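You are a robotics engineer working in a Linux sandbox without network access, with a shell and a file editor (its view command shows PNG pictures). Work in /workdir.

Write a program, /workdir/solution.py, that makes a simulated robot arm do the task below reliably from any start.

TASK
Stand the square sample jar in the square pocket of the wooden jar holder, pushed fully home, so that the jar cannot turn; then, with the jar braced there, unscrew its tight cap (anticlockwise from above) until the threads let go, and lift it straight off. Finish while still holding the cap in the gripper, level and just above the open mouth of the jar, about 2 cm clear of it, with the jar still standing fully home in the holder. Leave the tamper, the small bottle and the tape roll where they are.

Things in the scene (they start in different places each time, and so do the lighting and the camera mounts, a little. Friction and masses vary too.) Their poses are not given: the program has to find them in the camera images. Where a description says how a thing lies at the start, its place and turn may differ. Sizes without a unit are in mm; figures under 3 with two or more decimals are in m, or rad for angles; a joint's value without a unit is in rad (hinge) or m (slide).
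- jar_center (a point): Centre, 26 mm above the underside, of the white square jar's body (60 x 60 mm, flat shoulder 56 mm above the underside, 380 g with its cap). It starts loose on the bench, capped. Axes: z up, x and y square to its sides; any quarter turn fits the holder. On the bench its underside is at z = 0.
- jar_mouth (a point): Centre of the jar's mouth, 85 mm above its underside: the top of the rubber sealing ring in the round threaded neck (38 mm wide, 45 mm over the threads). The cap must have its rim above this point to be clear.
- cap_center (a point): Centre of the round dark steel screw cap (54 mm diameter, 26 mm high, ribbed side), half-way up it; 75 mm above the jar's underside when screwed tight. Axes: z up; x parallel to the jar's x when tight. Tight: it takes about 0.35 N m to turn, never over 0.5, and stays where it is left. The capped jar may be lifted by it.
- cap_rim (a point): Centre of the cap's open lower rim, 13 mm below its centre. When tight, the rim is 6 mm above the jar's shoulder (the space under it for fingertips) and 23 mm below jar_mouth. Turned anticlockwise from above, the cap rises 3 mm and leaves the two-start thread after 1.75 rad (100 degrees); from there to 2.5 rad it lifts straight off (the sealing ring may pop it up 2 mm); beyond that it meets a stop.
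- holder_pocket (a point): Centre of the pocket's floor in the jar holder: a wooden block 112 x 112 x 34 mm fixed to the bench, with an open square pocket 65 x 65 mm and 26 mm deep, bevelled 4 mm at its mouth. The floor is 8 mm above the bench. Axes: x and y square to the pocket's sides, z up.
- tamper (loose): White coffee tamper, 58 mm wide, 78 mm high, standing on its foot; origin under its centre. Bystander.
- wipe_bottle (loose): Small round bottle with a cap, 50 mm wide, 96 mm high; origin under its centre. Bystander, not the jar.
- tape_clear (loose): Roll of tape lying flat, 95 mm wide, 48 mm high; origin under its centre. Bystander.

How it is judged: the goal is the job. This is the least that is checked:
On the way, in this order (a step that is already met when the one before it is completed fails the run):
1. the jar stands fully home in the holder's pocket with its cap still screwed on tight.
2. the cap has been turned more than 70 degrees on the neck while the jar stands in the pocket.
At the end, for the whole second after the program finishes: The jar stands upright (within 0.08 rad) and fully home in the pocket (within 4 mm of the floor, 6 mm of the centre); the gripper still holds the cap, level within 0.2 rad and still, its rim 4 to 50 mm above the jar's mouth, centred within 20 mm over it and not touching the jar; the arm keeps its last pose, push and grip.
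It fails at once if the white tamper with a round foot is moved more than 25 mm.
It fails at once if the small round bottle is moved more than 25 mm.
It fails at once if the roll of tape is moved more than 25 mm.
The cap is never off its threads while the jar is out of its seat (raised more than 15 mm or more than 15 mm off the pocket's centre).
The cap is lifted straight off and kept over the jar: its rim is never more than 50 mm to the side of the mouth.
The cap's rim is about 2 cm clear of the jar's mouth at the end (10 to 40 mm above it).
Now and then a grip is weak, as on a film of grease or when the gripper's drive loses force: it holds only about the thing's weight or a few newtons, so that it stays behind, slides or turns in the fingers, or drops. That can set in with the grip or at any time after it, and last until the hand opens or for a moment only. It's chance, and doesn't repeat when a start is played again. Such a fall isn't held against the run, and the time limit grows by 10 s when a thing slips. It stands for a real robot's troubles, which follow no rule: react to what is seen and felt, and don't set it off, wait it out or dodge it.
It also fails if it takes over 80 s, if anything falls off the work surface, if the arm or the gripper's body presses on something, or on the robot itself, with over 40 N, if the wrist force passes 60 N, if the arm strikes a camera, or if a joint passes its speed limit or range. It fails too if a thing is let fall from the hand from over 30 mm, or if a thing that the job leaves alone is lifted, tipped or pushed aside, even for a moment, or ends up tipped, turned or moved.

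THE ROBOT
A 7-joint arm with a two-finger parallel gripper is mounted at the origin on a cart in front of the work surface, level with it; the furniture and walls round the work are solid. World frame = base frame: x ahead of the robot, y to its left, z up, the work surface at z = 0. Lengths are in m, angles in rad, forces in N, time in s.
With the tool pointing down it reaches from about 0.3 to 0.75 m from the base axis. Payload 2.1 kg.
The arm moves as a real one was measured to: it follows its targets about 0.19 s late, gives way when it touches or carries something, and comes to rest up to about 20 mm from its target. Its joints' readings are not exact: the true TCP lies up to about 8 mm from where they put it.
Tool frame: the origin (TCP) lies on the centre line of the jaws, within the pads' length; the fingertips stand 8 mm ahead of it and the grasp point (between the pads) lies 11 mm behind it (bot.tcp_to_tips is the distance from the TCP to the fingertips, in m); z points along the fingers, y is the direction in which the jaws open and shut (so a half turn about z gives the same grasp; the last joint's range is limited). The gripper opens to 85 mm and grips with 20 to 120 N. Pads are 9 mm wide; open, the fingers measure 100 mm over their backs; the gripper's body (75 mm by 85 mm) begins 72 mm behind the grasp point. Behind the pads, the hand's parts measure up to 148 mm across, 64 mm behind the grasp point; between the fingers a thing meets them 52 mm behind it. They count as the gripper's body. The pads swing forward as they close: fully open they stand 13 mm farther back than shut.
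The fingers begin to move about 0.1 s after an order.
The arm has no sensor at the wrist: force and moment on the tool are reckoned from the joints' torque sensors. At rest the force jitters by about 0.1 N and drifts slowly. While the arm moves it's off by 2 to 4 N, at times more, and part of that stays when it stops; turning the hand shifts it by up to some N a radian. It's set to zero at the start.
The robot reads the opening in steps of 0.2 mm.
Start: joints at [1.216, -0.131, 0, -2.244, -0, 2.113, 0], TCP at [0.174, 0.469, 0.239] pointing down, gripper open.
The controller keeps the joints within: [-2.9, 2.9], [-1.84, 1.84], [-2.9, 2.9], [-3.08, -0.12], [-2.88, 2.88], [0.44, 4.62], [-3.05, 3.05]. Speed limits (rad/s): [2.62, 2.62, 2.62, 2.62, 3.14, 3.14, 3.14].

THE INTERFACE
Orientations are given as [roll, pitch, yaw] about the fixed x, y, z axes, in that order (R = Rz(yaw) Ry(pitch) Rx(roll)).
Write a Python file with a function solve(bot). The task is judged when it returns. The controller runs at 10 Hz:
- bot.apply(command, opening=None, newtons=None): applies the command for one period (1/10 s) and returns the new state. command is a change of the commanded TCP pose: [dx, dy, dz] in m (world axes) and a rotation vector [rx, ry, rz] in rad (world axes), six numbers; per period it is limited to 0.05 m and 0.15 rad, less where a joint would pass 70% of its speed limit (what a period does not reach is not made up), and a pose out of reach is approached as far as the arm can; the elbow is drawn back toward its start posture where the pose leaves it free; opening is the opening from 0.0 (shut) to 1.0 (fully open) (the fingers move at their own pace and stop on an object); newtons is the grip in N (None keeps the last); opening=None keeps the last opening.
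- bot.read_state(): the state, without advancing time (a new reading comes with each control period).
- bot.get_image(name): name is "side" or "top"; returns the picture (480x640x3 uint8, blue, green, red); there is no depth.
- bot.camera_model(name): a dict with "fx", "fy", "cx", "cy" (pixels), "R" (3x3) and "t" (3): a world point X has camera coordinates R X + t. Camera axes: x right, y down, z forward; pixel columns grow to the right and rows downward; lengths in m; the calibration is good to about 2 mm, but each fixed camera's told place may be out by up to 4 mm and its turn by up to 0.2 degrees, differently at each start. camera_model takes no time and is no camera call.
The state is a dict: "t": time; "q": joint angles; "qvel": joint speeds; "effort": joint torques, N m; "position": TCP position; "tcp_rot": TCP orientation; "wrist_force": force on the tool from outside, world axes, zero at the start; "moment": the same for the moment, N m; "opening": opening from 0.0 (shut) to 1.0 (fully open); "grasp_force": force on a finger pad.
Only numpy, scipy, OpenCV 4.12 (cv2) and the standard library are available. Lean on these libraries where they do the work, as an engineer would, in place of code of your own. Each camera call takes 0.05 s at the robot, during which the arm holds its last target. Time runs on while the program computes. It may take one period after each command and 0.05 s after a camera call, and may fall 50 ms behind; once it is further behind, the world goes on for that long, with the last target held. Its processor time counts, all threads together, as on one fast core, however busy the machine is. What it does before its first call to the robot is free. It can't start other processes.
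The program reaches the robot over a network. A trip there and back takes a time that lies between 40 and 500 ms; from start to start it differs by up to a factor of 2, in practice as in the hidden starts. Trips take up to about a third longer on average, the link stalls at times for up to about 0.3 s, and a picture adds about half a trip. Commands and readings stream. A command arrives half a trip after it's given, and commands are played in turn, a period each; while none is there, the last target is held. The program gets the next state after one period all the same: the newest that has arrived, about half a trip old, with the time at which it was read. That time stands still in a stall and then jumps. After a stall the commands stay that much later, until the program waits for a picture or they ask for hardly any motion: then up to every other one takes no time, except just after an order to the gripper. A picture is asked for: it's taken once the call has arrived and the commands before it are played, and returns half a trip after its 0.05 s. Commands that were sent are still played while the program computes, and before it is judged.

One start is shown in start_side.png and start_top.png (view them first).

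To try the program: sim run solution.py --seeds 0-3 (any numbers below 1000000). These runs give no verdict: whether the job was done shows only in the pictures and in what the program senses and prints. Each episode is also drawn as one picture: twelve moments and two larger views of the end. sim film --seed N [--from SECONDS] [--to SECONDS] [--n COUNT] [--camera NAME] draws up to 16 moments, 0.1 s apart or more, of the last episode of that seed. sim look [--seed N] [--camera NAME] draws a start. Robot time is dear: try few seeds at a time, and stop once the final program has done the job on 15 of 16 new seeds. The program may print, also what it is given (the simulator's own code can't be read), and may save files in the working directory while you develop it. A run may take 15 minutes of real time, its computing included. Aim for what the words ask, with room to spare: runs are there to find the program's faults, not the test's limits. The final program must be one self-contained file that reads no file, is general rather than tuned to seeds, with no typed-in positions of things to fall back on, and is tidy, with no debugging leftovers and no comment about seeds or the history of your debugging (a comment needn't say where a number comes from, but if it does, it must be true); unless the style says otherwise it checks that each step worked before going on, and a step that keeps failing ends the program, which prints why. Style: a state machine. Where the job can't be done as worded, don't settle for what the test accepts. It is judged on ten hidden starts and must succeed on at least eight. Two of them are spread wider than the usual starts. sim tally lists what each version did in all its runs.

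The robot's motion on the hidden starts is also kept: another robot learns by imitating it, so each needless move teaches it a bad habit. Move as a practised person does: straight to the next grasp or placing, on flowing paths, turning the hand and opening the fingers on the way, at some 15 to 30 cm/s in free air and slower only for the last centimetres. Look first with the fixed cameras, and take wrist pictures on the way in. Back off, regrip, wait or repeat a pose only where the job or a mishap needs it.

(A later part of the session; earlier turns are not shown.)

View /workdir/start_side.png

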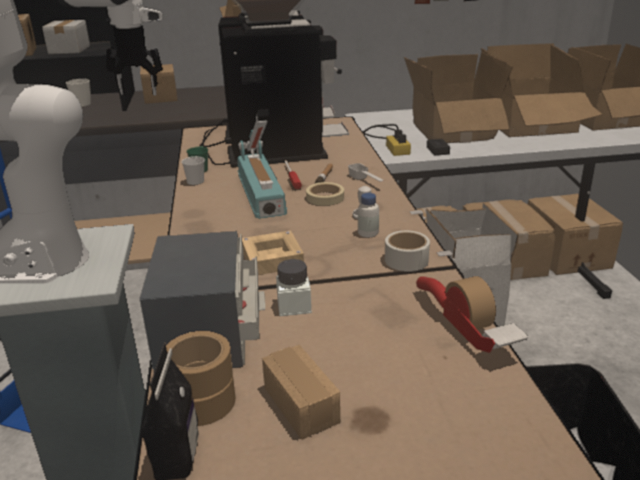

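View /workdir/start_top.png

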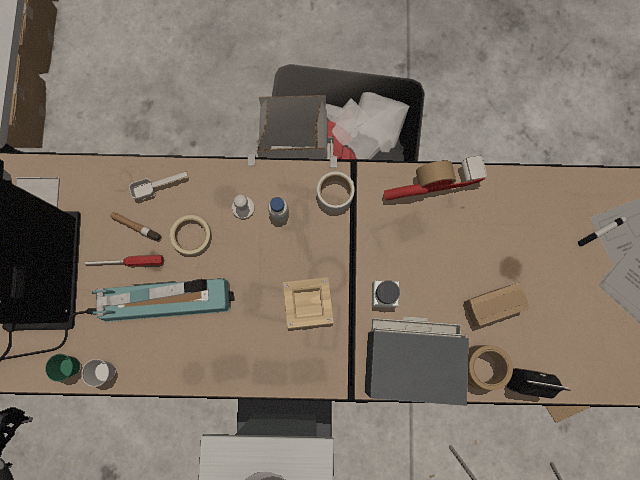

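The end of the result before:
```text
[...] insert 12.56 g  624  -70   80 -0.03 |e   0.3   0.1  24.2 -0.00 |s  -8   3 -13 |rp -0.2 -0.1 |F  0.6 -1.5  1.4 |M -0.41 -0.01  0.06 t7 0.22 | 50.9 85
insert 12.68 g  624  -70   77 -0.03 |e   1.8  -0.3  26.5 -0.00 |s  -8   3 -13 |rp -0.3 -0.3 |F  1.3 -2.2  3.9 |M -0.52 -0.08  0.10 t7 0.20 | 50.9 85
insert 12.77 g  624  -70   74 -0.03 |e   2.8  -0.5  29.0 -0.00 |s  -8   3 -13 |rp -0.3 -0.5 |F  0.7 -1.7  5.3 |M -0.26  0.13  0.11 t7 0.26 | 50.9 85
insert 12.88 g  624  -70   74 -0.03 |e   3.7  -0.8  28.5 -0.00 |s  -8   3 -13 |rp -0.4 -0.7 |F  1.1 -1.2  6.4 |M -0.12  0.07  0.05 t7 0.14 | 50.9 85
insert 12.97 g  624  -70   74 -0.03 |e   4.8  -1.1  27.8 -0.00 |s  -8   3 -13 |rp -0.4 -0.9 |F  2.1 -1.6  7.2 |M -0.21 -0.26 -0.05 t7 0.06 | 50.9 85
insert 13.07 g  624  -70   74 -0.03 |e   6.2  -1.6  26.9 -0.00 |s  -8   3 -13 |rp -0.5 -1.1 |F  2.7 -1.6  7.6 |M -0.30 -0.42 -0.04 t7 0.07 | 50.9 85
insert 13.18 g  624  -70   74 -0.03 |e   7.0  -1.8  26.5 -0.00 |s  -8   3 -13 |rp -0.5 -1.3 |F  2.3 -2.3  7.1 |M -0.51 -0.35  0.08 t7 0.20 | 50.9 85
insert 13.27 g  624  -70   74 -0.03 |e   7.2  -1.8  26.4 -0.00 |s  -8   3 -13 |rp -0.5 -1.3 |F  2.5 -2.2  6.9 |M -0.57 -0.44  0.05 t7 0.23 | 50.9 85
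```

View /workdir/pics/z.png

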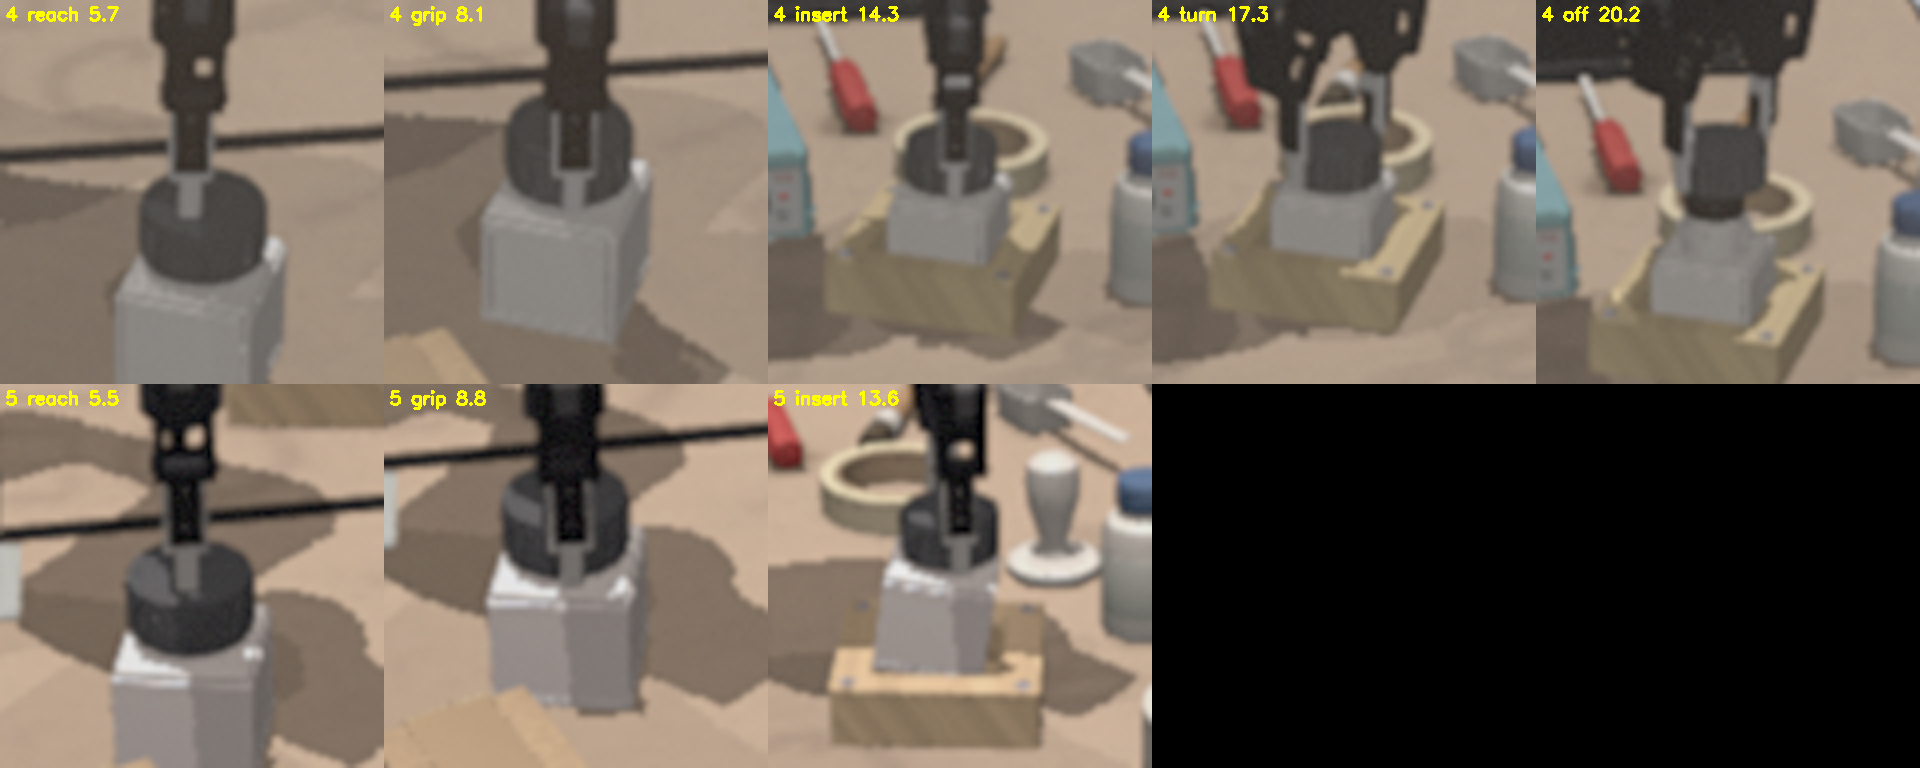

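```bash
cd /workdir; cat > kin.py <<'E'
import numpy as np,pickle
from scipy.spatial.transform import Rotation as Rot
A=[0,0,0,0.0825,-0.0825,0,0.088];D=[0.333,0,0.316,0,0.384,0,0];AL=np.array([0,-1,1,1,-1,1,1])*np.pi/2
def fk(q,L=0):
    T=np.eye(4);Z=[];O=[]
    for a,d,al,t in zip(A,D,AL,q):
        ca,sa,c,s=np.cos(al),np.sin(al),np.cos(t),np.sin(t)
        T=T@np.array([[c,-s,0,a],[s*ca,c*ca,-sa,-sa*d],[s*sa,c*sa,ca,ca*d],[0,0,0,1]])
        Z.append(T[:3,2]);O.append(T[:3,3])
    p=T[:3,3]+L*T[:3,2];Z=np.array(Z);O=np.array(O)
    return p,T[:3,:3],np.vstack([np.cross(Z,p-O).T,Z.T])
def hr(p): return Rot.from_rotvec([p[4],p[5],0])*Rot.from_euler('xyz',[np.pi,0,p[3]])
if __name__=='__main__':
    np.set_printoptions(suppress=True,precision=4,linewidth=200)
    log=pickle.load(open('data/run4.pkl','rb'))[0]
    for k in (0,30,60,100,150):
        s=log[k][2];p,R,J=fk(s['q']);print(R.T@(s['position']-p),(Rot.from_matrix(R).inv()*Rot.from_euler('xyz',s['tcp_rot'])).as_rotvec(),s['q'])
    for seed in (4,5):
      log=pickle.load(open(f'data/run{seed}.pkl','rb'))[0]
      for k in range(36,125,2):
        if k>=len(log): break
        tag,g,s,sag,lag=log[k]; _,g,_,sag,_=log[k-4]
        c=np.append(g,[0,0])-sag
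        p,R,J=fk(s['q'],0.27)
        e=np.r_[c[:3]-s['position'],(hr(c)*Rot.from_euler('xyz',s['tcp_rot']).inv()).as_rotvec()]
        f=lambda v:' '.join('%5.0f'%x for x in v)
        print('%-7s %5.2f'%(tag,s['t']),'dq',f(np.linalg.pinv(J)@e*1e3),'| v',f(s['qvel']*1e3),'| tau',' '.join('%6.2f'%x for x in s['effort']))
E
python3 kin.py
```

```text
[-0.     -0.      0.2904] [ 0.  0. -0.] [ 1.216  -0.1265  0.     -2.2434  0.      2.1128 -0.    ]
[ 0.     -0.      0.2904] [0. 0. 0.] [ 0.2074 -0.2237 -0.5675 -2.4366 -0.1221  2.2545 -0.4069]
[ 0.     -0.      0.2904] [0. 0. 0.] [-0.4497  0.5714 -0.1875 -1.7294  0.1339  2.2841 -0.566 ]
[-0.     -0.      0.2904] [ 0. -0.  0.] [-0.0227  0.3041  0.0981 -2.0147 -0.0423  2.3151  0.2229]
[0.     0.     0.2904] [-0.  0.  0.] [-0.1743  0.3921  0.2623 -2.0208 -0.1625  2.4072 -1.9353]
reach    4.33 dq   -11    46     9    58    29   -45   -14 | v  -158   449    26   381   124   -55   -52 | tau  -0.29 -35.02  -2.95  22.53   0.82   1.41  -0.48
reach    4.53 dq   -50   100    12   115    61   -52   -52 | v  -393   400   231   471   206   -86  -106 | tau  -5.62 -34.94  -8.16  24.73   0.65   2.25  -0.62
reach    4.72 dq   -49   101    19   107    49   -43   -46 | v  -464   483   259   479   131   -24  -172 | tau  -3.38 -37.88  -7.19  23.10   0.50   2.09  -0.63
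reach    4.92 dq   -27    56    18    64    30   -29   -25 | v  -291   347   240   268    11    -0   -23 | tau  -3.53 -42.70  -8.48  23.17   0.36   2.47  -0.64
reach    5.12 dq   -16    26    12    35    19   -12   -18 | v  -166   143   194    83    -0    -0     1 | tau  -3.78 -45.97  -8.61  24.76   0.01   3.42  -0.52
descend  5.81 dq     5     7    -6    14   -13    -5     8 | v   -28    -1    22     7    -7    -0     0 | tau  -3.58 -46.12  -6.97  24.26  -0.88   3.49  -0.34
descend  6.02 dq     0    12    -3    22    -8    -9     2 | v   -27     0    39     2   -27     0    -0 | tau  -4.32 -46.09  -7.10  24.21  -0.87   3.51  -0.27
descend  6.22 dq    -2    11    -2    22    -1    -2     5 | v   -91    20   107     1   -91    58     0 | tau  -3.86 -44.72  -6.56  23.23  -0.84   3.43   0.18
descend  6.41 dq     4    17    -7    27    -7    -2    20 | v   -97    78   119    -1   -61   114    33 | tau  -2.58 -44.08  -4.82  22.46  -0.39   3.08   0.40
descend  6.62 dq     4    15    -8    28    -8    -4    20 | v   -94    93   106    -1   -32   106    41 | tau  -3.00 -45.19  -4.96  22.27  -0.44   3.11   0.36
settle   6.82 dq     4    12    -7    23    -5    -0    20 | v   -84    48    90    -0   -55    61    58 | tau  -3.92 -46.34  -5.79  22.41  -0.74   2.95   0.37
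settle   7.01 dq     4    14    -6    24    -4     2    20 | v   -62    -1    74    19   -73    -0    62 | tau  -3.37 -46.22  -5.01  22.27  -0.65   2.83   0.42
settle   7.22 dq     4    14    -7    23    -4     2    20 | v   -57     0    71     8   -60    13    44 | tau  -3.84 -46.36  -5.16  21.97  -0.63   2.78   0.38
grip     7.42 dq     5    11    -7    19    -5     3    20 | v   -64     0    73    -0   -41    15    32 | tau  -4.10 -46.60  -5.20  22.03  -0.72   2.86   0.41
grip     7.61 dq     5    10    -7    16    -5     6    20 | v   -63     0    66     0   -41     8    30 | tau  -3.89 -46.83  -4.88  22.25  -0.76   2.93   0.38
grip     7.81 dq     6    11    -6    12    -4     4    21 | v   -53     2    67     4   -61     1    17 | tau  -4.27 -47.61  -5.10  22.43  -0.97   2.85   0.34
carry    8.32 dq     6    10    -6    11    -3     4    20 | v    -0     0     1     1    -2    -0     1 | tau  -4.66 -47.44  -4.93  22.42  -0.93   2.82   0.29
carry    8.51 dq     5    10    -5    11    -2     5    20 | v   -26     2    33    11   -33    -4    23 | tau  -4.82 -50.25  -5.04  23.97  -0.99   2.66   0.27
carry    8.72 dq     5   -11    -7     9    -5   -20    20 | v   -29   -38    38    85   -48   -68    33 | tau  -3.76 -56.09  -4.29  26.87  -0.84   1.98   0.32
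carry    8.92 dq     3   -26    -9     7    -7   -38    16 | v    -0  -224    84     6   -73  -196   128 | tau   0.02 -53.28  -0.98  24.96  -0.42   1.84   0.38
carry    9.12 dq     2   -32   -10   -15   -12   -28    12 | v   172  -287   129  -229   -86   -12   333 | tau   1.42 -49.31  -0.33  22.35  -0.75   2.01   0.36
carry    9.32 dq    -3   -40   -12   -32   -13    -9     6 | v   308  -263   130  -373   -83    -1   443 | tau  -0.71 -48.76  -1.18  23.32  -0.47   2.83   0.45
carry    9.52 dq    -6   -44   -14   -35   -13    11     3 | v   279  -234   128  -341   -70    20   422 | tau  -1.88 -47.03  -1.88  22.77  -0.54   3.22   0.32
carry    9.72 dq    -7   -45   -13   -36   -13    15     4 | v   260  -198   133  -291   -59    77   416 | tau  -0.78 -46.62  -0.61  23.53  -0.62   3.27   0.42
carry    9.92 dq    -6   -43   -12   -33   -14    14     5 | v   283  -142   136  -208   -56    70   442 | tau  -1.11 -44.32  -0.73  23.02  -0.62   3.31   0.25
carry   10.12 dq    -7   -42   -12   -31   -13    14     4 | v   298   -79   134  -116   -54    42   453 | tau  -0.48 -43.72   0.19  22.92  -0.35   3.21   0.33
carry   10.32 dq   -10   -40   -13   -29   -12    13     1 | v   294   -16   114   -23   -48    13   421 | tau  -1.33 -43.02  -0.39  22.69  -0.53   3.16   0.25
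carry   10.52 dq    -5   -36   -10   -24   -13    12    10 | v   230    -0    62    -1   -30     7   298 | tau  -2.70 -42.25  -1.59  22.47  -0.67   3.01   0.19
carry   10.72 dq    -3   -29    -9   -15   -13     9    12 | v   157     1    17    -1   -20    11   192 | tau  -1.64 -43.21  -0.49  23.98  -0.74   3.13   0.30
carry   10.92 dq     3   -20    -6    -4   -13     5    20 | v   143    -1     3    -0   -13    23   152 | tau  -2.18 -41.37  -0.96  23.33  -0.75   3.01   0.21
carry   11.12 dq     5   -10    -6     4   -14     6    25 | v    56    32     0     0    -2    60    50 | tau  -2.35 -39.75  -1.66  22.19  -0.63   2.85   0.28
carry   11.32 dq     7    -8    -6     3   -16     8    27 | v    -0    78   -15     0     0    83    -1 | tau  -2.02 -40.65  -2.03  22.47  -0.69   2.98   0.17
insert  11.52 dq     8    -8    -5     5   -15     8    25 | v    16    38   -29     1     0    30    -0 | tau  -1.58 -41.46  -1.80  23.06  -0.56   2.98   0.09
insert  11.72 dq     8    -8    -5    11   -12     2    25 | v    48    17   -30    -1     0    29    -0 | tau  -1.60 -40.51  -1.85  22.24  -0.39   2.72   0.21
insert  11.92 dq     7    -3    -5    12   -11     4    27 | v    44    57   -29    -1    -1    67    -0 | tau  -1.53 -40.57  -1.80  21.95  -0.24   2.65   0.38
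insert  12.12 dq     7    -3    -5    15    -9     1    26 | v    28    41   -27    15    20   108     0 | tau  -1.66 -40.82  -1.89  21.50  -0.07   2.21   0.23
insert  12.32 dq     7     2    -5    12    -7     6    25 | v    23    65   -27    -0     1    55     1 | tau  -2.03 -40.00  -2.42  20.77  -0.00   2.32   0.30
insert  12.52 dq     5    -3    -5    10    -4     3    24 | v    23    86   -25    -1     1    74     1 | tau  -2.21 -41.75  -2.67  21.33   0.03   2.36   0.28
insert  12.72 dq     5    -7    -4    10    -2     1    23 | v    23    60   -26     1    -0    58    -0 | tau  -1.85 -41.76  -2.21  21.23   0.21   2.60   0.26
insert  12.91 dq     5    -7    -4     8    -2     3    23 | v    22    50   -24    -1    -1    53    -0 | tau  -1.58 -42.17  -1.97  21.47   0.32   2.76   0.20
insert  13.12 dq     5    -1    -3     6    -1     9    23 | v    18     2   -18     0    -1    12     2 | tau  -1.53 -40.17  -2.07  20.26   0.41   2.85   0.24
insert  13.32 dq     5     9    -3     4    -0    18    22 | v    17     3   -19     0     0    19    -1 | tau  -1.94 -37.98  -2.56  18.77   0.34   2.70   0.22
insert  13.51 dq     5    19    -3     2     0    28    22 | v    18    -0   -15     0    -1    -0    -0 | tau  -1.83 -36.60  -2.54  18.10   0.44   2.80   0.23
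insert  13.72 dq     4    29    -3     0     1    39    22 | v    16     4   -16    -4    -1    11     0 | tau  -2.17 -34.76  -2.93  16.88   0.40   2.81   0.20
insert  13.91 dq     4    38    -3    -1     1    49    22 | v    13    -1   -12     1     1    -1     0 | tau  -2.09 -34.55  -2.89  16.81   0.48   2.67   0.22
reach    4.28 dq     3    23     7    30     0   -37     1 | v  -491   717   213   657   365   -36  -245 | tau  -0.37 -31.03  -1.68  22.20   1.18   0.93  -0.59
reach    4.48 dq    -2    14     6    33     5   -45    -1 | v  -432   562   278   483   172     1  -159 | tau  -1.40 -35.66  -4.79  21.51   0.11   1.08  -1.07
reach    4.67 dq   -11    13     8    39    12   -41   -13 | v  -300   346   252   261    30    -1   -36 | tau  -0.36 -39.43  -4.68  20.60   0.56   0.54  -0.90
reach    4.88 dq   -12     7     7    32    13   -24   -16 | v  -199   141   214    82     0     1     0 | tau  -0.74 -41.68  -4.92  21.54   0.70   1.37  -0.72
reach    5.08 dq    -9     8     4    24     7    -9   -14 | v  -181    41   187    47     0    -0    -0 | tau  -1.75 -41.84  -5.53  21.79  -0.11   2.24  -0.90
descend  5.58 dq     2     8    -1    17   -11    -7    -3 | v   -29     0    23     3    -6     5    -1 | tau  -0.65 -42.79  -3.68  20.87  -0.86   1.36  -0.89
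descend  5.78 dq    -2     8     0    16    -5    -0    -9 | v   -39     1    52     0   -43    28    -0 | tau  -1.25 -42.46  -3.59  20.45  -0.72   1.30  -0.81
descend  5.98 dq    -3     5    -2    14    -3     0    -5 | v  -111    15   124    -1   -82    75     1 | tau  -1.29 -41.01  -3.84  19.52  -0.94   1.64  -0.62
descend  6.18 dq     2     5    -4     8    -7     6     4 | v  -114    83   125     0   -46   111     0 | tau  -0.85 -41.67  -3.05  19.10  -0.46   1.73  -0.22
descend  6.38 dq     5    -0    -6     2    -8     8    10 | v  -104   105   113    -1   -35   111    -0 | tau  -1.10 -42.78  -3.29  18.90  -0.78   1.83  -0.16
settle   6.58 dq     6    -2    -7    -4    -6    13    17 | v   -76    54    86    -2   -54    58    34 | tau  -1.42 -44.28  -3.54  19.36  -1.04   2.04  -0.15
settle   6.78 dq     7    -5    -7    -8    -6    15    18 | v   -63     1    74     1   -59    16    67 | tau  -1.13 -43.67  -2.71  17.95  -0.78   1.28  -0.11
settle   6.98 dq     7    -9    -7   -13    -6    16    18 | v   -62    -0    73    -1   -51    18    68 | tau  -1.14 -44.40  -2.53  18.25  -0.74   1.55  -0.06
settle   7.18 dq     8   -13    -8   -18    -6    17    19 | v   -63     0    71   -12   -47    22    48 | tau  -0.80 -44.90  -1.87  18.31  -0.54   1.41   0.04
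settle   7.38 dq     8   -17    -8   -22    -6    17    20 | v   -61     1    65    -7   -44    14    35 | tau  -0.53 -45.67  -1.46  18.39  -0.30   1.37   0.17
settle   7.58 dq     9   -23    -8   -26    -6    17    19 | v   -56    -0    61    -4   -39     9    31 | tau  -0.71 -46.23  -1.32  18.52  -0.39   1.39   0.11
settle   7.78 dq     9   -26    -8   -30    -6    17    20 | v   -51   -12    56   -10   -38     5    27 | tau  -0.54 -46.68  -1.05  18.68  -0.29   1.51   0.26
grip     7.98 dq     9   -27    -8   -31    -7    17    20 | v   -47   -28    52   -20   -35    -0    23 | tau  -0.51 -46.75  -0.88  18.89  -0.26   1.55   0.19
grip     8.18 dq     9   -27    -8   -31    -7    18    20 | v   -43   -29    48   -21   -33    -0    21 | tau  -0.79 -46.41  -0.89  19.05  -0.29   1.79   0.17
grip     8.38 dq     9   -26    -6   -33    -4    13    20 | v   -56   -60    55    -7   -22   -19    10 | tau  -0.28 -44.45  -0.21  17.60  -0.51   0.97   0.03
carry    8.88 dq     8   -22    -7   -29    -5    13    21 | v    -8    -0     7    -0    -2    -0     0 | tau  -1.18 -44.97  -0.91  18.08  -0.80   1.21  -0.12
carry    9.07 dq     8   -22    -7   -29    -5    13    21 | v    -7    -2     9    -1   -13    -1     7 | tau  -1.32 -46.00  -1.05  18.61  -0.85   1.18  -0.21
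carry    9.28 dq     8   -29    -7   -27    -6     3    21 | v   -24   -41    34    -1   -27     0    22 | tau  -1.42 -50.45  -1.42  21.55  -0.98   0.75  -0.22
carry    9.47 dq     5   -38    -9   -18    -8   -22    19 | v     0  -230    44    -0   -54  -220    76 | tau   0.58 -50.41   0.59  23.09  -0.43   0.72   0.12
carry    9.67 dq     2   -34   -10   -13   -12   -25    15 | v    58  -252   156   -19   -77  -196   251 | tau   3.97 -46.37   2.55  20.59  -0.46   0.39   0.04
carry    9.88 dq    -3   -34   -12   -21   -14   -22     7 | v   290  -173   149  -190   -75    -1   433 | tau   2.91 -44.62   2.47  20.69  -0.04   0.66   0.22
carry   10.07 dq   -10   -40   -16   -24   -14   -15    -1 | v   306   -92   146  -152   -68     1   439 | tau   0.90 -45.75   1.07  21.71  -0.10   0.79   0.07
carry   10.28 dq   -12   -43   -16   -24   -13   -11    -2 | v   278   -48   131   -80   -59    -0   408 | tau   1.69 -44.67   2.23  21.19  -0.06   0.89   0.02
carry   10.47 dq   -11   -43   -15   -25   -13   -10    -1 | v   290    -3   122    -5   -58     0   409 | tau   1.59 -44.41   2.25  21.36  -0.39   1.04  -0.07
carry   10.67 dq    -7   -37   -13   -18   -13   -14     5 | v   285    -0    97    -0   -48    -2   371 | tau   1.28 -43.33   2.35  21.66  -0.02   0.90   0.02
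carry   10.87 dq    -4   -24   -12     1   -13   -21    10 | v   206     0    44    -0   -28     2   241 | tau   0.62 -42.70   1.94  22.86   0.08   1.33   0.22
carry   11.07 dq    -1   -11   -10    19   -14   -28    15 | v   134     1     4    14   -15     1   138 | tau   1.48 -41.82   2.84  22.90   0.20   0.78  -0.07
carry   11.28 dq     6     1    -8    31   -15   -29    24 | v    55    53    -0    36    -6    -1    51 | tau   1.34 -41.10   2.30  22.63   0.34   1.03   0.02
carry   11.47 dq     9     5    -8    32   -17   -19    28 | v     0   106    -8    57    -1     0     0 | tau   1.34 -42.01   1.59  22.83  -0.11   1.47  -0.08
insert  11.67 dq    10     4    -8    30   -18   -11    27 | v    -0    92   -25    76     0     0     0 | tau   1.35 -43.47   1.32  23.35  -0.33   2.01  -0.22
insert  11.88 dq    10    -0    -7    28   -16   -12    23 | v    26    38   -27    29     0    10    -0 | tau   1.89 -43.90   1.87  23.93   0.19   2.91   0.25
insert  12.07 dq     9     1    -7    25   -16    -6    24 | v    40    50   -23     1     0    78     0 | tau   1.50 -43.78   1.52  23.37   0.31   2.50   0.03
insert  12.28 dq     9     2    -8    26   -15    -7    23 | v    22    48   -25    20     4   124    -1 | tau   1.92 -43.54   1.92  22.39   0.53   2.07   0.08
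insert  12.47 dq     8     8    -7    20   -14     6    20 | v    18     7   -18     1    -2    28     0 | tau   1.49 -41.85   1.38  21.68   0.53   2.64   0.05
insert  12.68 dq     7    12    -7    12   -13    12    19 | v    19    18   -22     0    -1    59     0 | tau   2.00 -40.27   1.90  20.58   0.90   2.55   0.20
insert  12.88 dq     7    19    -6    10   -11    15    17 | v    19    16   -22    -0     2    48     0 | tau   1.47 -38.69   1.18  19.63   0.66   2.58   0.14
insert  13.07 dq     7    24    -6     7   -10    15    17 | v    15    19   -18     0     0    58    -1 | tau   1.74 -38.21   1.46  18.60   0.74   1.96   0.07
insert  13.27 dq     6    27    -6     6    -9    16    16 | v    14    -0   -14    -0    -0     0    -0 | tau   1.97 -38.32   1.65  18.93   1.10   1.93   0.23
```

```bash
cd /workdir; cat > ident.py <<'E'
from kin import *
import sys
np.set_printoptions(suppress=True,precision=2,linewidth=200)
def load(f):
    log=pickle.load(open(f,'rb'))[0]
    if len(log[0])==3: C=np.array([np.r_[l[1],0,0.0042] for l in log])
    else: C=np.array([np.append(l[1],[0,0])-l[3] for l in log])
    return [l[0] for l in log],C,[l[2] for l in log]
def rows(f,lag,Lk):
    tags,C,S=load(f);R=[]
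    t=np.array([s['t'] for s in S])
    for k in range(8,len(S)):
        s=S[k]
        if abs(s['qvel'][[1,3,5]]).max()>0.16 or abs(s['qvel']).max()>0.3: continue
        tt=t[k]-lag*0.1
        kk=np.searchsorted(t,tt)
        c=C[kk-1] if t[kk]-t[kk-1]>0.25 and tt<t[kk]-0.1 else np.array([np.interp(tt,t,C[:,i]) for i in range(6)])
        p,Rm,J=fk(s['q'],0.2904); Jk=fk(s['q'],Lk)[2]
        e=np.r_[c[:3]-s['position'],(hr(c)*Rot.from_euler('xyz',s['tcp_rot']).inv()).as_rotvec()]
        R.append((tags[k],s,np.linalg.pinv(J)@e,J,Jk))
    return R
def grav(q):
    T=np.eye(4);Z=[];O=[];Rs=[]
    for a,d,al,t in zip(A,D,AL,q):
        ca,sa,c,s=np.cos(al),np.sin(al),np.cos(t),np.sin(t)
        T=T@np.array([[c,-s,0,a],[s*ca,c*ca,-sa,-sa*d],[s*sa,c*sa,ca,ca*d],[0,0,0,1]]);Z.append(T[:3,2]);O.append(T[:3,3]);Rs.append(T[:3,:3])
    Y=np.zeros((7,28))
    for l in range(7):
        for j in range(l+1):
            Y[j,4*l]=np.cross(Z[j],O[l]-O[j])[2]
            for i in range(3): Y[j,4*l+1+i]=np.cross(Z[j],Rs[l][:,i])[2]
    return Y
if __name__=='__main__':
  F=['data/e1_593.pkl','data/run4.pkl','data/run5.pkl']
  for Lk in (0.107,0.2,0.29):
   for lag in (2,2.5,3,3.5):
    X=[];y=[]
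    for n,f in enumerate(F):
      for tag,s,dq,J,Jk in rows(f,lag-(0.4 if n==2 else 0),Lk):
        v=s['qvel'];Y=grav(s['q'])
        for j in (1,3,5):
            e=np.eye(7)[j][[1,3,5]]
            X.append(np.r_[e*dq[j],(Jk[:3].T@Jk[:3]@dq)[j],(Jk[3:].T@Jk[3:]@dq)[j],-e*v[j],-(Jk[:3].T@Jk[:3]@v)[j],-(Jk[3:].T@Jk[3:]@v)[j],Y[j],np.kron(np.eye(3)[n],e)]);y.append(s['effort'][j])
    X=np.array(X);y=np.array(y);w=np.ones(len(y))
    for it in range(5):
        b=np.linalg.lstsq(X*w[:,None],y*w,rcond=1e-9)[0];r=y-X@b;w=1/np.sqrt(1+(r/0.2)**2)
    print(Lk,lag,b[:10],np.median(abs(r)).round(3),r.std().round(3))
E
python3 ident.py
```

```text
0.107 2 [ 46.1   13.01  21.78 316.48   9.31  13.03  -0.54   1.66  17.46   0.77] 0.217 0.471
0.107 2.5 [ 42.27  13.86  24.   359.6    9.03  10.7   -0.9    1.    13.52   0.7 ] 0.217 0.453
0.107 3 [ 49.69  12.83  22.91 356.23  16.19  11.66  -3.4   -0.68  -1.81   2.35] 0.242 0.514
0.107 3.5 [ 55.99  14.44  22.2  347.46  17.13  12.47  -2.74  -2.4  -25.09   4.9 ] 0.265 0.61
0.2 2 [ 51.11   9.4   22.07 306.75   5.35  14.38  -1.09   2.01  14.22   0.32] 0.223 0.465
0.2 2.5 [ 44.92   9.52  25.04 358.11   3.51  11.27  -0.24   1.45  11.19   0.76] 0.216 0.444
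0.2 3 [ 53.9    8.47  24.22 350.79  10.82  11.71  -3.6   -0.05  -3.11   2.49] 0.239 0.503
0.2 3.5 [ 61.8    9.66  23.39 340.    14.1   12.59  -2.83  -1.83 -26.72   5.26] 0.259 0.601
0.29 2 [ 57.03   9.27  22.33 288.77   1.56  15.44  -1.52   2.28  10.78  -0.02] 0.246 0.467
0.29 2.5 [ 51.21   8.8   25.89 340.19  -1.57  12.05   0.21   1.83   8.25   0.9 ] 0.233 0.443
0.29 3 [ 58.05   5.95  26.14 337.12   3.91  11.53  -3.6    0.51  -3.87   2.52] 0.258 0.502
0.29 3.5 [ 67.33   6.05  25.14 323.78   8.9   12.43  -4.11  -1.43 -28.03   6.05] 0.288 0.599
```

```bash
cd /workdir; cat > id2.py <<'E'
from ident import *
import matplotlib
E
python3 -c "import matplotlib" ; cat > id2.py <<'E'
from ident import *
Kq=np.diag([40,30,50,25,35,25,10.]);Kx=np.diag([400,400,400,15,15,15.]);Dq=np.diag([4,6,5,5,3,2,1.]);Dx=np.diag([37,37,37,2,2,2.])
for n,f in enumerate(['data/e1_593.pkl','data/run4.pkl','data/run5.pkl']):
    print(f)
    for i,(tag,s,dq,J,Jk) in enumerate(rows(f,2.5-(0.4 if n==2 else 0),0.107)):
        if tag in('turn','close','grip') or i%2: continue
        v=s['qvel'];tau=(Kq+Jk.T@Kx@Jk)@dq-(Dq+Jk.T@Dx@Jk)@v
        if tag in('lift','carry','insert') or (n==0 and s['t']>18): tau-=J[2]*3.73
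        print('%-8s %5.2f'%(tag,s['t']),' | '.join('%5.2f %4.0f'%(tau[j],v[j]*1e3) for j in(1,3,5,0,2,4,6)))
E
python3 id2.py
```

```text
data/e1_593.pkl
approach  5.09 -0.89  100 |  1.53  145 | -0.95  -27 |  0.50 -194 | -0.74  189 |  0.67    1 |  0.22    0
approach  5.31 -0.58   -1 |  1.54   32 | -0.93   -3 |  0.12 -144 | -1.49  166 | -0.11    0 |  0.38   -0
down      6.30 -1.66    0 |  1.55    0 | -0.80   -0 | -0.08    1 | -0.81    1 | -0.39   -1 |  0.50    0
down      6.49 -1.14   -1 |  1.16   -0 | -0.74    0 | -0.00  -27 | -0.92   34 | -0.30  -20 |  0.48   13
down      6.69  0.89   10 | -0.53    1 | -0.32    0 |  0.18 -124 | -1.38  144 | -0.18  -41 |  0.44   28
down      6.89  1.45   90 | -1.00  -78 |  0.60  129 |  0.44 -119 | -1.03  136 | -0.18  -17 |  0.43    7
down      7.50 -1.51   37 |  0.52   -1 |  0.66   41 |  0.26  -79 | -1.27   90 | -0.08  -42 |  0.44   26
down      7.69 -1.18   -0 |  0.36    0 |  0.60   13 |  0.29  -68 | -1.13   76 | -0.10  -44 |  0.43   27
down      7.89 -1.39   -0 |  0.46    1 |  0.61    6 |  0.27  -62 | -1.12   71 | -0.10  -41 |  0.44   25
corr      8.72 -1.69   -1 |  0.60    0 |  0.61    0 |  0.01    1 | -0.80    1 | -0.26   -1 |  0.47    0
corr      8.91 -1.95   -0 |  0.85    1 |  0.60   -0 | -0.09   -8 | -1.01   10 | -0.19  -11 |  0.51   20
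corr      9.12 -2.64   -4 |  1.56    1 |  0.58    1 |  0.11  -46 | -1.16   42 | -0.14  -28 |  0.43   62
corr      9.32 -2.43   -9 |  1.50   -0 |  0.53   -0 |  0.33  -50 | -0.96   51 | -0.15  -29 |  0.45   25
corr      9.51 -2.44   -3 |  1.49   -0 |  0.54    0 |  0.17  -41 | -1.04   50 | -0.17  -28 |  0.46   20
corr      9.72 -2.48   -1 |  1.51    0 |  0.55    0 |  0.13  -38 | -1.04   45 | -0.18  -25 |  0.46   17
corr      9.92 -2.61   -2 |  1.62    2 |  0.55   -0 |  0.11  -34 | -1.00   39 | -0.19  -23 |  0.47   13
corr     10.10 -2.65   -6 |  1.62   19 |  0.32   -0 |  0.10  -31 | -1.00   38 | -0.21  -21 |  0.47   15
corr     10.31 -2.28   -6 |  1.37    6 |  0.19   -0 |  0.12  -30 | -0.93   33 | -0.22  -19 |  0.46   12
corr     10.52 -2.40    0 |  1.47    1 |  0.22    0 |  0.10  -27 | -0.92   31 | -0.23  -17 |  0.47   10
down2    11.03 -2.50    1 |  1.53    1 |  0.25   -0 |  0.03   -5 | -0.78    5 | -0.29   -2 |  0.48    1
down2    11.22 -1.98   -0 |  1.20   -0 |  0.27   -0 |  0.01   -5 | -0.79    7 | -0.27   -4 |  0.48    3
down2    11.42  0.51    4 | -0.47    0 |  0.43    0 |  0.05  -25 | -0.83   28 | -0.24  -10 |  0.46    7
down2    11.63  1.25   89 | -0.86  -60 |  0.55  150 |  0.10  -22 | -0.72   26 | -0.22   -5 |  0.46    1
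down2    11.93 -1.31  108 |  0.46  -14 |  0.66  106 |  0.08  -17 | -0.79   20 | -0.16   -7 |  0.45    5
down2    12.13 -1.08    6 |  0.41    1 |  0.66    3 |  0.06  -14 | -0.80   16 | -0.16  -10 |  0.45    6
down2    12.33 -0.93   -1 |  0.32   -1 |  0.60    2 |  0.03  -13 | -0.83   16 | -0.16  -10 |  0.46    6
lift     14.62  2.01    0 | -1.61    1 |  0.01    0 |  0.40    0 | -0.23    0 | -0.10    0 |  0.46    1
lift     14.82  0.06   -1 | -0.48    0 | -0.06   -0 |  0.42   -3 | -0.29    4 | -0.09   -5 |  0.46    2
lift     15.03 -2.69  -81 |  1.16    1 | -0.88   -6 |  0.19   -2 | -0.63    9 | -0.17   -6 |  0.48    8
lift     15.43 -1.36 -127 |  0.69   36 | -0.93 -142 | -0.12   -5 | -0.89    4 | -0.32   -4 |  0.49    2
lift     15.63 -1.03  -19 |  0.59   -0 | -0.94  -15 |  0.00   -6 | -0.76    5 | -0.33   -4 |  0.49    2
lift     15.82 -1.38   -1 |  0.78    1 | -0.87   -3 | -0.02   -4 | -0.76    5 | -0.32   -3 |  0.49    2
lift     16.02 -1.44    1 |  0.80    1 | -0.86   -1 | -0.07   -3 | -0.80    5 | -0.32   -2 |  0.50    2
carry    16.53 -1.42    0 |  0.80    0 | -0.87   -0 | -0.06    0 | -0.77    1 | -0.33   -0 |  0.50    0
carry    16.73 -2.05   -0 | -0.42   -6 | -0.82    0 |  1.84   -0 |  0.35   69 | -0.36  -22 |  0.47   94
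carry    18.03 -1.07   -0 |  1.43   -0 |  0.58    0 | -2.54  247 | -2.21   10 | -0.65  -13 |  0.44  250
carry    18.23 -1.03   -0 |  1.51    0 |  0.56    1 | -1.13   -1 | -1.60   -7 | -0.60   -0 |  0.50    1
carry    18.43 -1.08    0 |  1.48    2 |  0.58    0 |  0.75   19 |  0.69  -63 | -0.55   -0 |  0.30   -0
corr     18.64 -1.09   -1 |  1.48    2 |  0.58    1 |  0.37   61 |  0.54  -56 | -0.37    0 |  0.33    0
corr     18.83 -0.94   -0 |  1.68    5 |  0.60   -1 |  0.02   62 |  0.26  -55 | -0.24    0 |  0.32    0
corr     19.03  0.54   43 |  1.53   84 |  0.32    1 |  0.14   58 |  0.33  -53 | -0.30    0 |  0.17   -1
corr     19.23 -0.03   57 |  1.22   61 |  0.20   -1 |  0.11   49 |  0.33  -49 | -0.21   -0 |  0.12    1
corr     19.44 -0.33   12 |  1.57    8 |  0.27   -0 |  0.14   41 |  0.42  -45 | -0.07    1 |  0.10   -1
insert   20.24 -0.20    0 |  1.50   -0 |  0.24    1 |  0.21   -1 |  0.26    0 |  0.20   -0 |  0.06    0
insert   20.44  0.50    3 |  1.03   -1 |  0.32   -0 |  0.15   11 |  0.28  -11 |  0.18   -0 |  0.06   -1
insert   20.64  0.47   36 |  0.91   -1 |  0.61   14 |  0.06   34 |  0.41  -34 |  0.22   -1 |  0.06    1
insert   20.85  0.09   62 |  0.79   -0 |  0.57   60 |  0.03   33 |  0.44  -34 |  0.27    0 |  0.05    0
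insert   21.05  1.64    4 | -0.33    0 |  0.30   20 |  0.28   20 |  0.58  -25 |  0.30    4 |  0.02    0
insert   21.25  3.19   11 | -1.46   -1 |  0.21   38 |  0.17   28 |  0.54  -33 |  0.37    0 |  0.03   -1
insert   21.44  4.48   18 | -2.47   -0 |  0.04   44 |  0.43   22 |  0.77  -32 |  0.40    0 | -0.00   -1
insert   21.64  5.62   26 | -3.44    1 | -0.18   59 |  0.92   17 |  1.26  -32 |  0.43    0 | -0.05   -0
insert   21.84  6.73   25 | -4.35   -1 | -0.45   59 |  1.30   16 |  1.63  -27 |  0.46    2 | -0.09   -0
insert   22.04  7.51   28 | -5.10   -1 | -0.81   63 |  1.64   14 |  1.99  -26 |  0.50   -0 | -0.12    1
insert   22.23  7.60    1 | -5.12   -0 | -0.89    7 |  1.58   16 |  1.94  -13 |  0.57   -0 | -0.11   -0
data/run4.pkl
reach     5.12  0.28  143 |  1.22   83 |  0.07   -0 | -0.48 -166 | -0.44  194 |  0.90   -0 | -0.31    1
descend   5.81 -0.20   -1 |  1.48    7 |  0.23   -0 |  0.11  -28 | -0.30   22 | -0.33   -7 | -0.10    0
descend   6.02 -0.06    0 |  1.47    2 |  0.48    0 | -0.42  -27 | -0.80   39 | -0.18  -27 | -0.03   -0
descend   6.22  0.86   20 |  1.10    1 |  0.52   58 |  0.19  -91 | -1.06  107 |  0.04  -91 |  0.35    0
descend   6.41  0.61   78 |  1.35   -1 |  0.51  114 |  0.17  -97 | -1.20  119 |  0.07  -61 |  0.42   33
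descend   6.62 -0.16   93 |  1.48   -1 |  0.58  106 |  0.05  -94 | -1.30  106 |  0.09  -32 |  0.42   41
settle    6.82 -0.76   48 |  1.91   -0 |  0.58   61 |  0.30  -84 | -1.18   90 |  0.09  -55 |  0.41   58
settle    7.01 -0.37   -1 |  1.76   19 |  0.59   -0 |  0.26  -62 | -1.10   74 |  0.08  -73 |  0.41   62
settle    7.22 -0.25    0 |  1.40    8 |  0.56   13 |  0.11  -57 | -1.12   71 |  0.07  -60 |  0.41   44
carry     8.32  2.89    0 | -1.10    1 | -0.03   -0 |  0.21   -0 | -0.18    1 | -0.01   -2 |  0.45    1
carry     8.51  0.44    2 |  0.23   11 | -0.15   -4 |  0.21  -26 | -0.61   33 |  0.06  -33 |  0.43   23
carry     8.72 -5.47  -38 |  2.79   85 | -0.90  -68 |  0.22  -29 | -1.17   38 | -0.08  -48 |  0.46   33
carry    10.62 -1.76   -1 |  0.07   -0 |  0.57    9 | -0.42  187 | -0.56   35 | -0.54  -23 |  0.47  231
carry    10.82 -1.13   -0 |  0.46   -0 |  0.59   16 |  0.59  149 |  0.39   11 | -0.52  -18 |  0.50  175
carry    11.02  0.33    4 | -0.04    0 |  0.55   34 | -0.30  109 | -0.52   -1 | -0.53   -7 |  0.48  107
carry    11.22  0.70   63 | -0.38    0 |  0.53   80 | -0.15    7 | -0.78   -1 | -0.58   -0 |  0.51    4
insert   11.41 -0.49   70 |  0.50   -0 |  0.57   67 |  0.38    1 | -0.16  -21 | -0.56   -1 |  0.43    1
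insert   11.62 -0.19   12 |  0.69    0 |  0.60   14 |  0.72   35 |  0.37  -31 | -0.45   -0 |  0.47    0
insert   11.81  0.56   36 |  0.40   -1 |  0.55   50 |  0.29   49 | -0.02  -31 | -0.38    1 |  0.54    1
insert   12.03  0.23   68 |  0.68   -1 |  0.55   72 |  0.18   36 | -0.15  -29 | -0.26   -1 |  0.54   -0
insert   12.21  1.84   14 | -0.45   -1 |  0.26   49 |  0.10   26 | -0.26  -25 | -0.14    1 |  0.55   -1
insert   12.42  0.49   88 |  0.21    0 |  0.44   77 |  0.03   23 | -0.26  -24 | -0.02   -1 |  0.55    4
insert   12.62 -0.23   72 |  0.57   -1 |  0.49   65 |  0.04   24 | -0.20  -25 |  0.06   -1 |  0.55    0
insert   12.82  0.04   51 |  0.32   -0 |  0.47   54 |  0.05   21 | -0.20  -24 |  0.11   -1 |  0.55   -0
insert   13.03  1.61   -2 | -0.67    4 |  0.30   37 |  0.16   15 | -0.14  -18 |  0.12    7 |  0.53   -1
insert   13.22  3.18    3 | -1.55   -1 |  0.41   14 |  0.10   19 | -0.17  -20 |  0.18    0 |  0.54   -1
insert   13.42  4.97    3 | -2.68    0 |  0.33   19 |  0.07   17 | -0.22  -17 |  0.23   -0 |  0.54   -0
insert   13.62  6.69    2 | -3.66   -0 |  0.44    2 | -0.01   17 | -0.30  -15 |  0.27   -0 |  0.54    0
insert   13.82  7.64    9 | -4.17   -6 |  0.45   19 | -0.04   15 | -0.32  -15 |  0.31   -1 |  0.55    0
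insert   14.02  7.73   -0 | -4.21   -1 |  0.47   -1 | -0.11   13 | -0.35  -12 |  0.36    0 |  0.54   -0
off      17.43  5.10   -3 | -2.07   -1 |  0.66   -0 | -0.26   20 | -0.41  -19 | -0.32    5 | -0.33   -3
off      17.62  5.57   -2 | -2.38    2 |  0.68   -1 | -0.18   24 | -0.37  -27 | -0.43   23 | -0.32  -14
off      17.82  5.30   -7 | -2.19    2 |  0.69    0 | -0.48   81 | -0.09  -84 | -0.48   53 | -0.28  -32
off      18.02  3.24  -13 | -0.93   -1 |  0.58   -2 | -0.42   69 |  0.14  -76 | -0.38   65 | -0.24  -37
off      18.23  1.07  -26 |  0.41   -2 |  0.35  -14 | -0.43   64 |  0.28  -68 | -0.30   62 | -0.25  -28
off      18.42 -1.31  -25 |  1.81    9 |  0.25  -32 | -0.45   60 |  0.42  -63 | -0.18   57 | -0.21  -26
off      18.62 -4.02  -14 |  3.12   31 |  0.26  -49 | -0.35   53 |  0.68  -60 | -0.04   45 | -0.21  -15
off      18.82 -4.63  -56 |  2.95   58 |  0.12 -104 | -0.10   48 |  0.93  -54 |  0.03   45 | -0.21  -14
off      19.02 -3.22  -71 |  2.09   21 | -0.07  -72 | -0.17   52 |  0.79  -56 |  0.07   29 | -0.22   -7
off      19.23 -2.83  -18 |  1.78   12 | -0.20   -8 | -0.02   45 |  0.84  -51 |  0.12   15 | -0.22  -12
off      19.43 -3.70   -4 |  1.95    7 | -0.42  -46 |  0.03   20 |  0.92  -24 |  0.17   58 | -0.21 -102
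off      19.62 -3.43  -47 |  1.69   22 | -0.40  -96 |  0.18   23 |  1.00  -26 |  0.18   48 | -0.21  -72
off      19.83 -2.64  -33 |  1.28    0 | -0.43  -44 |  0.11   37 |  0.88  -34 |  0.19   25 | -0.23  -23
data/run5.pkl
reach     4.88 -0.61  141 |  1.61   82 |  0.14    1 | -0.23 -199 | -0.56  214 |  1.00    0 | -0.38    0
reach     5.08 -0.56   41 |  1.87   47 |  0.42   -0 | -0.53 -181 | -1.08  187 |  0.60    0 | -0.41   -0
descend   5.58 -0.62    0 |  1.55    3 |  0.60    5 |  0.15  -29 | -0.18   23 | -0.39   -6 | -0.34   -1
descend   5.78 -0.51    1 |  1.38    0 |  0.63   28 | -0.34  -39 | -0.81   52 | -0.24  -43 | -0.26   -0
descend   5.98  1.19   15 |  0.08   -1 |  0.59   75 |  0.15 -111 | -0.93  124 | -0.09  -82 | -0.07    1
descend   6.18  1.17   83 | -0.43    0 |  0.56  111 |  0.14 -114 | -0.98  125 | -0.04  -46 |  0.09    0
descend   6.38  0.28  105 | -0.37   -1 |  0.60  111 |  0.26 -104 | -1.07  113 | -0.00  -35 |  0.30   -0
settle    6.58 -0.92   54 |  0.16   -2 |  0.63   58 |  0.39  -76 | -1.17   86 |  0.02  -54 |  0.44   34
settle    6.78 -0.83    1 | -0.13    1 |  0.61   16 |  0.29  -63 | -1.22   74 |  0.05  -59 |  0.43   67
settle    6.98 -0.98   -0 | -0.40   -1 |  0.61   18 |  0.30  -62 | -1.19   73 |  0.05  -51 |  0.41   68
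settle    7.18 -1.39    0 | -0.35  -12 |  0.60   22 |  0.29  -63 | -1.19   71 |  0.04  -47 |  0.41   48
settle    7.38 -1.90    1 | -0.31   -7 |  0.60   14 |  0.33  -61 | -1.12   65 |  0.02  -44 |  0.41   35
settle    7.58 -2.39   -0 | -0.32   -4 |  0.61    9 |  0.36  -56 | -1.09   61 |  0.00  -39 |  0.41   31
settle    7.78 -2.63  -12 | -0.28  -10 |  0.61    5 |  0.33  -51 | -1.08   56 | -0.01  -38 |  0.41   27
carry     8.88  0.86   -0 | -2.36   -0 | -0.03   -0 |  0.27   -8 | -0.42    7 | -0.07   -2 |  0.45    0
carry     9.07 -0.66   -2 | -1.48   -1 | -0.09   -1 |  0.25   -7 | -0.54    9 | -0.06  -13 |  0.46    7
carry     9.28 -5.97  -41 |  1.66   -1 | -0.60    0 |  0.20  -24 | -1.19   34 | -0.20  -27 |  0.46   22
carry    10.87 -1.40    0 |  1.51   -0 | -0.34    2 |  0.42  206 | -0.04   44 | -0.64  -28 |  0.55  241
carry    11.07 -0.00    1 |  1.64   14 | -0.41    1 |  0.69  134 |  0.21    4 | -0.63  -15 |  0.55  138
carry    11.28  1.12   53 |  1.14   36 | -0.22   -1 | -0.24   55 | -0.90   -0 | -0.65   -6 |  0.53   51
carry    11.47  0.39  106 |  1.61   57 |  0.24    0 |  0.04    0 | -0.81   -8 | -0.71   -1 |  0.51    0
insert   11.67 -0.87   92 |  2.00   76 |  0.37    0 |  0.47   -0 | -0.26  -25 | -0.72    0 |  0.40    0
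insert   11.88  0.26   38 |  1.15   29 |  0.62   10 |  0.86   26 |  0.18  -27 | -0.70    0 |  0.42   -0
insert   12.07  0.49   50 |  1.20    1 |  0.59   78 |  0.30   40 | -0.31  -23 | -0.66    0 |  0.43    0
insert   12.28  0.94   48 |  0.33   20 |  0.19  124 |  0.25   22 | -0.37  -25 | -0.62    4 |  0.36   -1
insert   12.47  2.83    7 | -0.78    1 |  0.56   28 |  0.20   18 | -0.44  -18 | -0.53   -2 |  0.35    0
insert   12.68  4.29   18 | -1.84    0 |  0.19   59 |  0.20   19 | -0.38  -22 | -0.46   -1 |  0.32    0
insert   12.88  5.86   16 | -2.94   -0 | -0.01   48 |  0.24   19 | -0.34  -22 | -0.43    2 |  0.31    0
insert   13.07  6.45   19 | -3.53    0 | -0.42   58 |  0.32   15 | -0.26  -18 | -0.36    0 |  0.30   -1
insert   13.27  6.53   -0 | -3.51   -0 | -0.40    0 |  0.23   14 | -0.31  -14 | -0.29   -0 |  0.30   -0
Traceback (most recent call last):
  File "<string>", line 1, in <module>
    import matplotlib
ModuleNotFoundError: No module named 'matplotlib'
```

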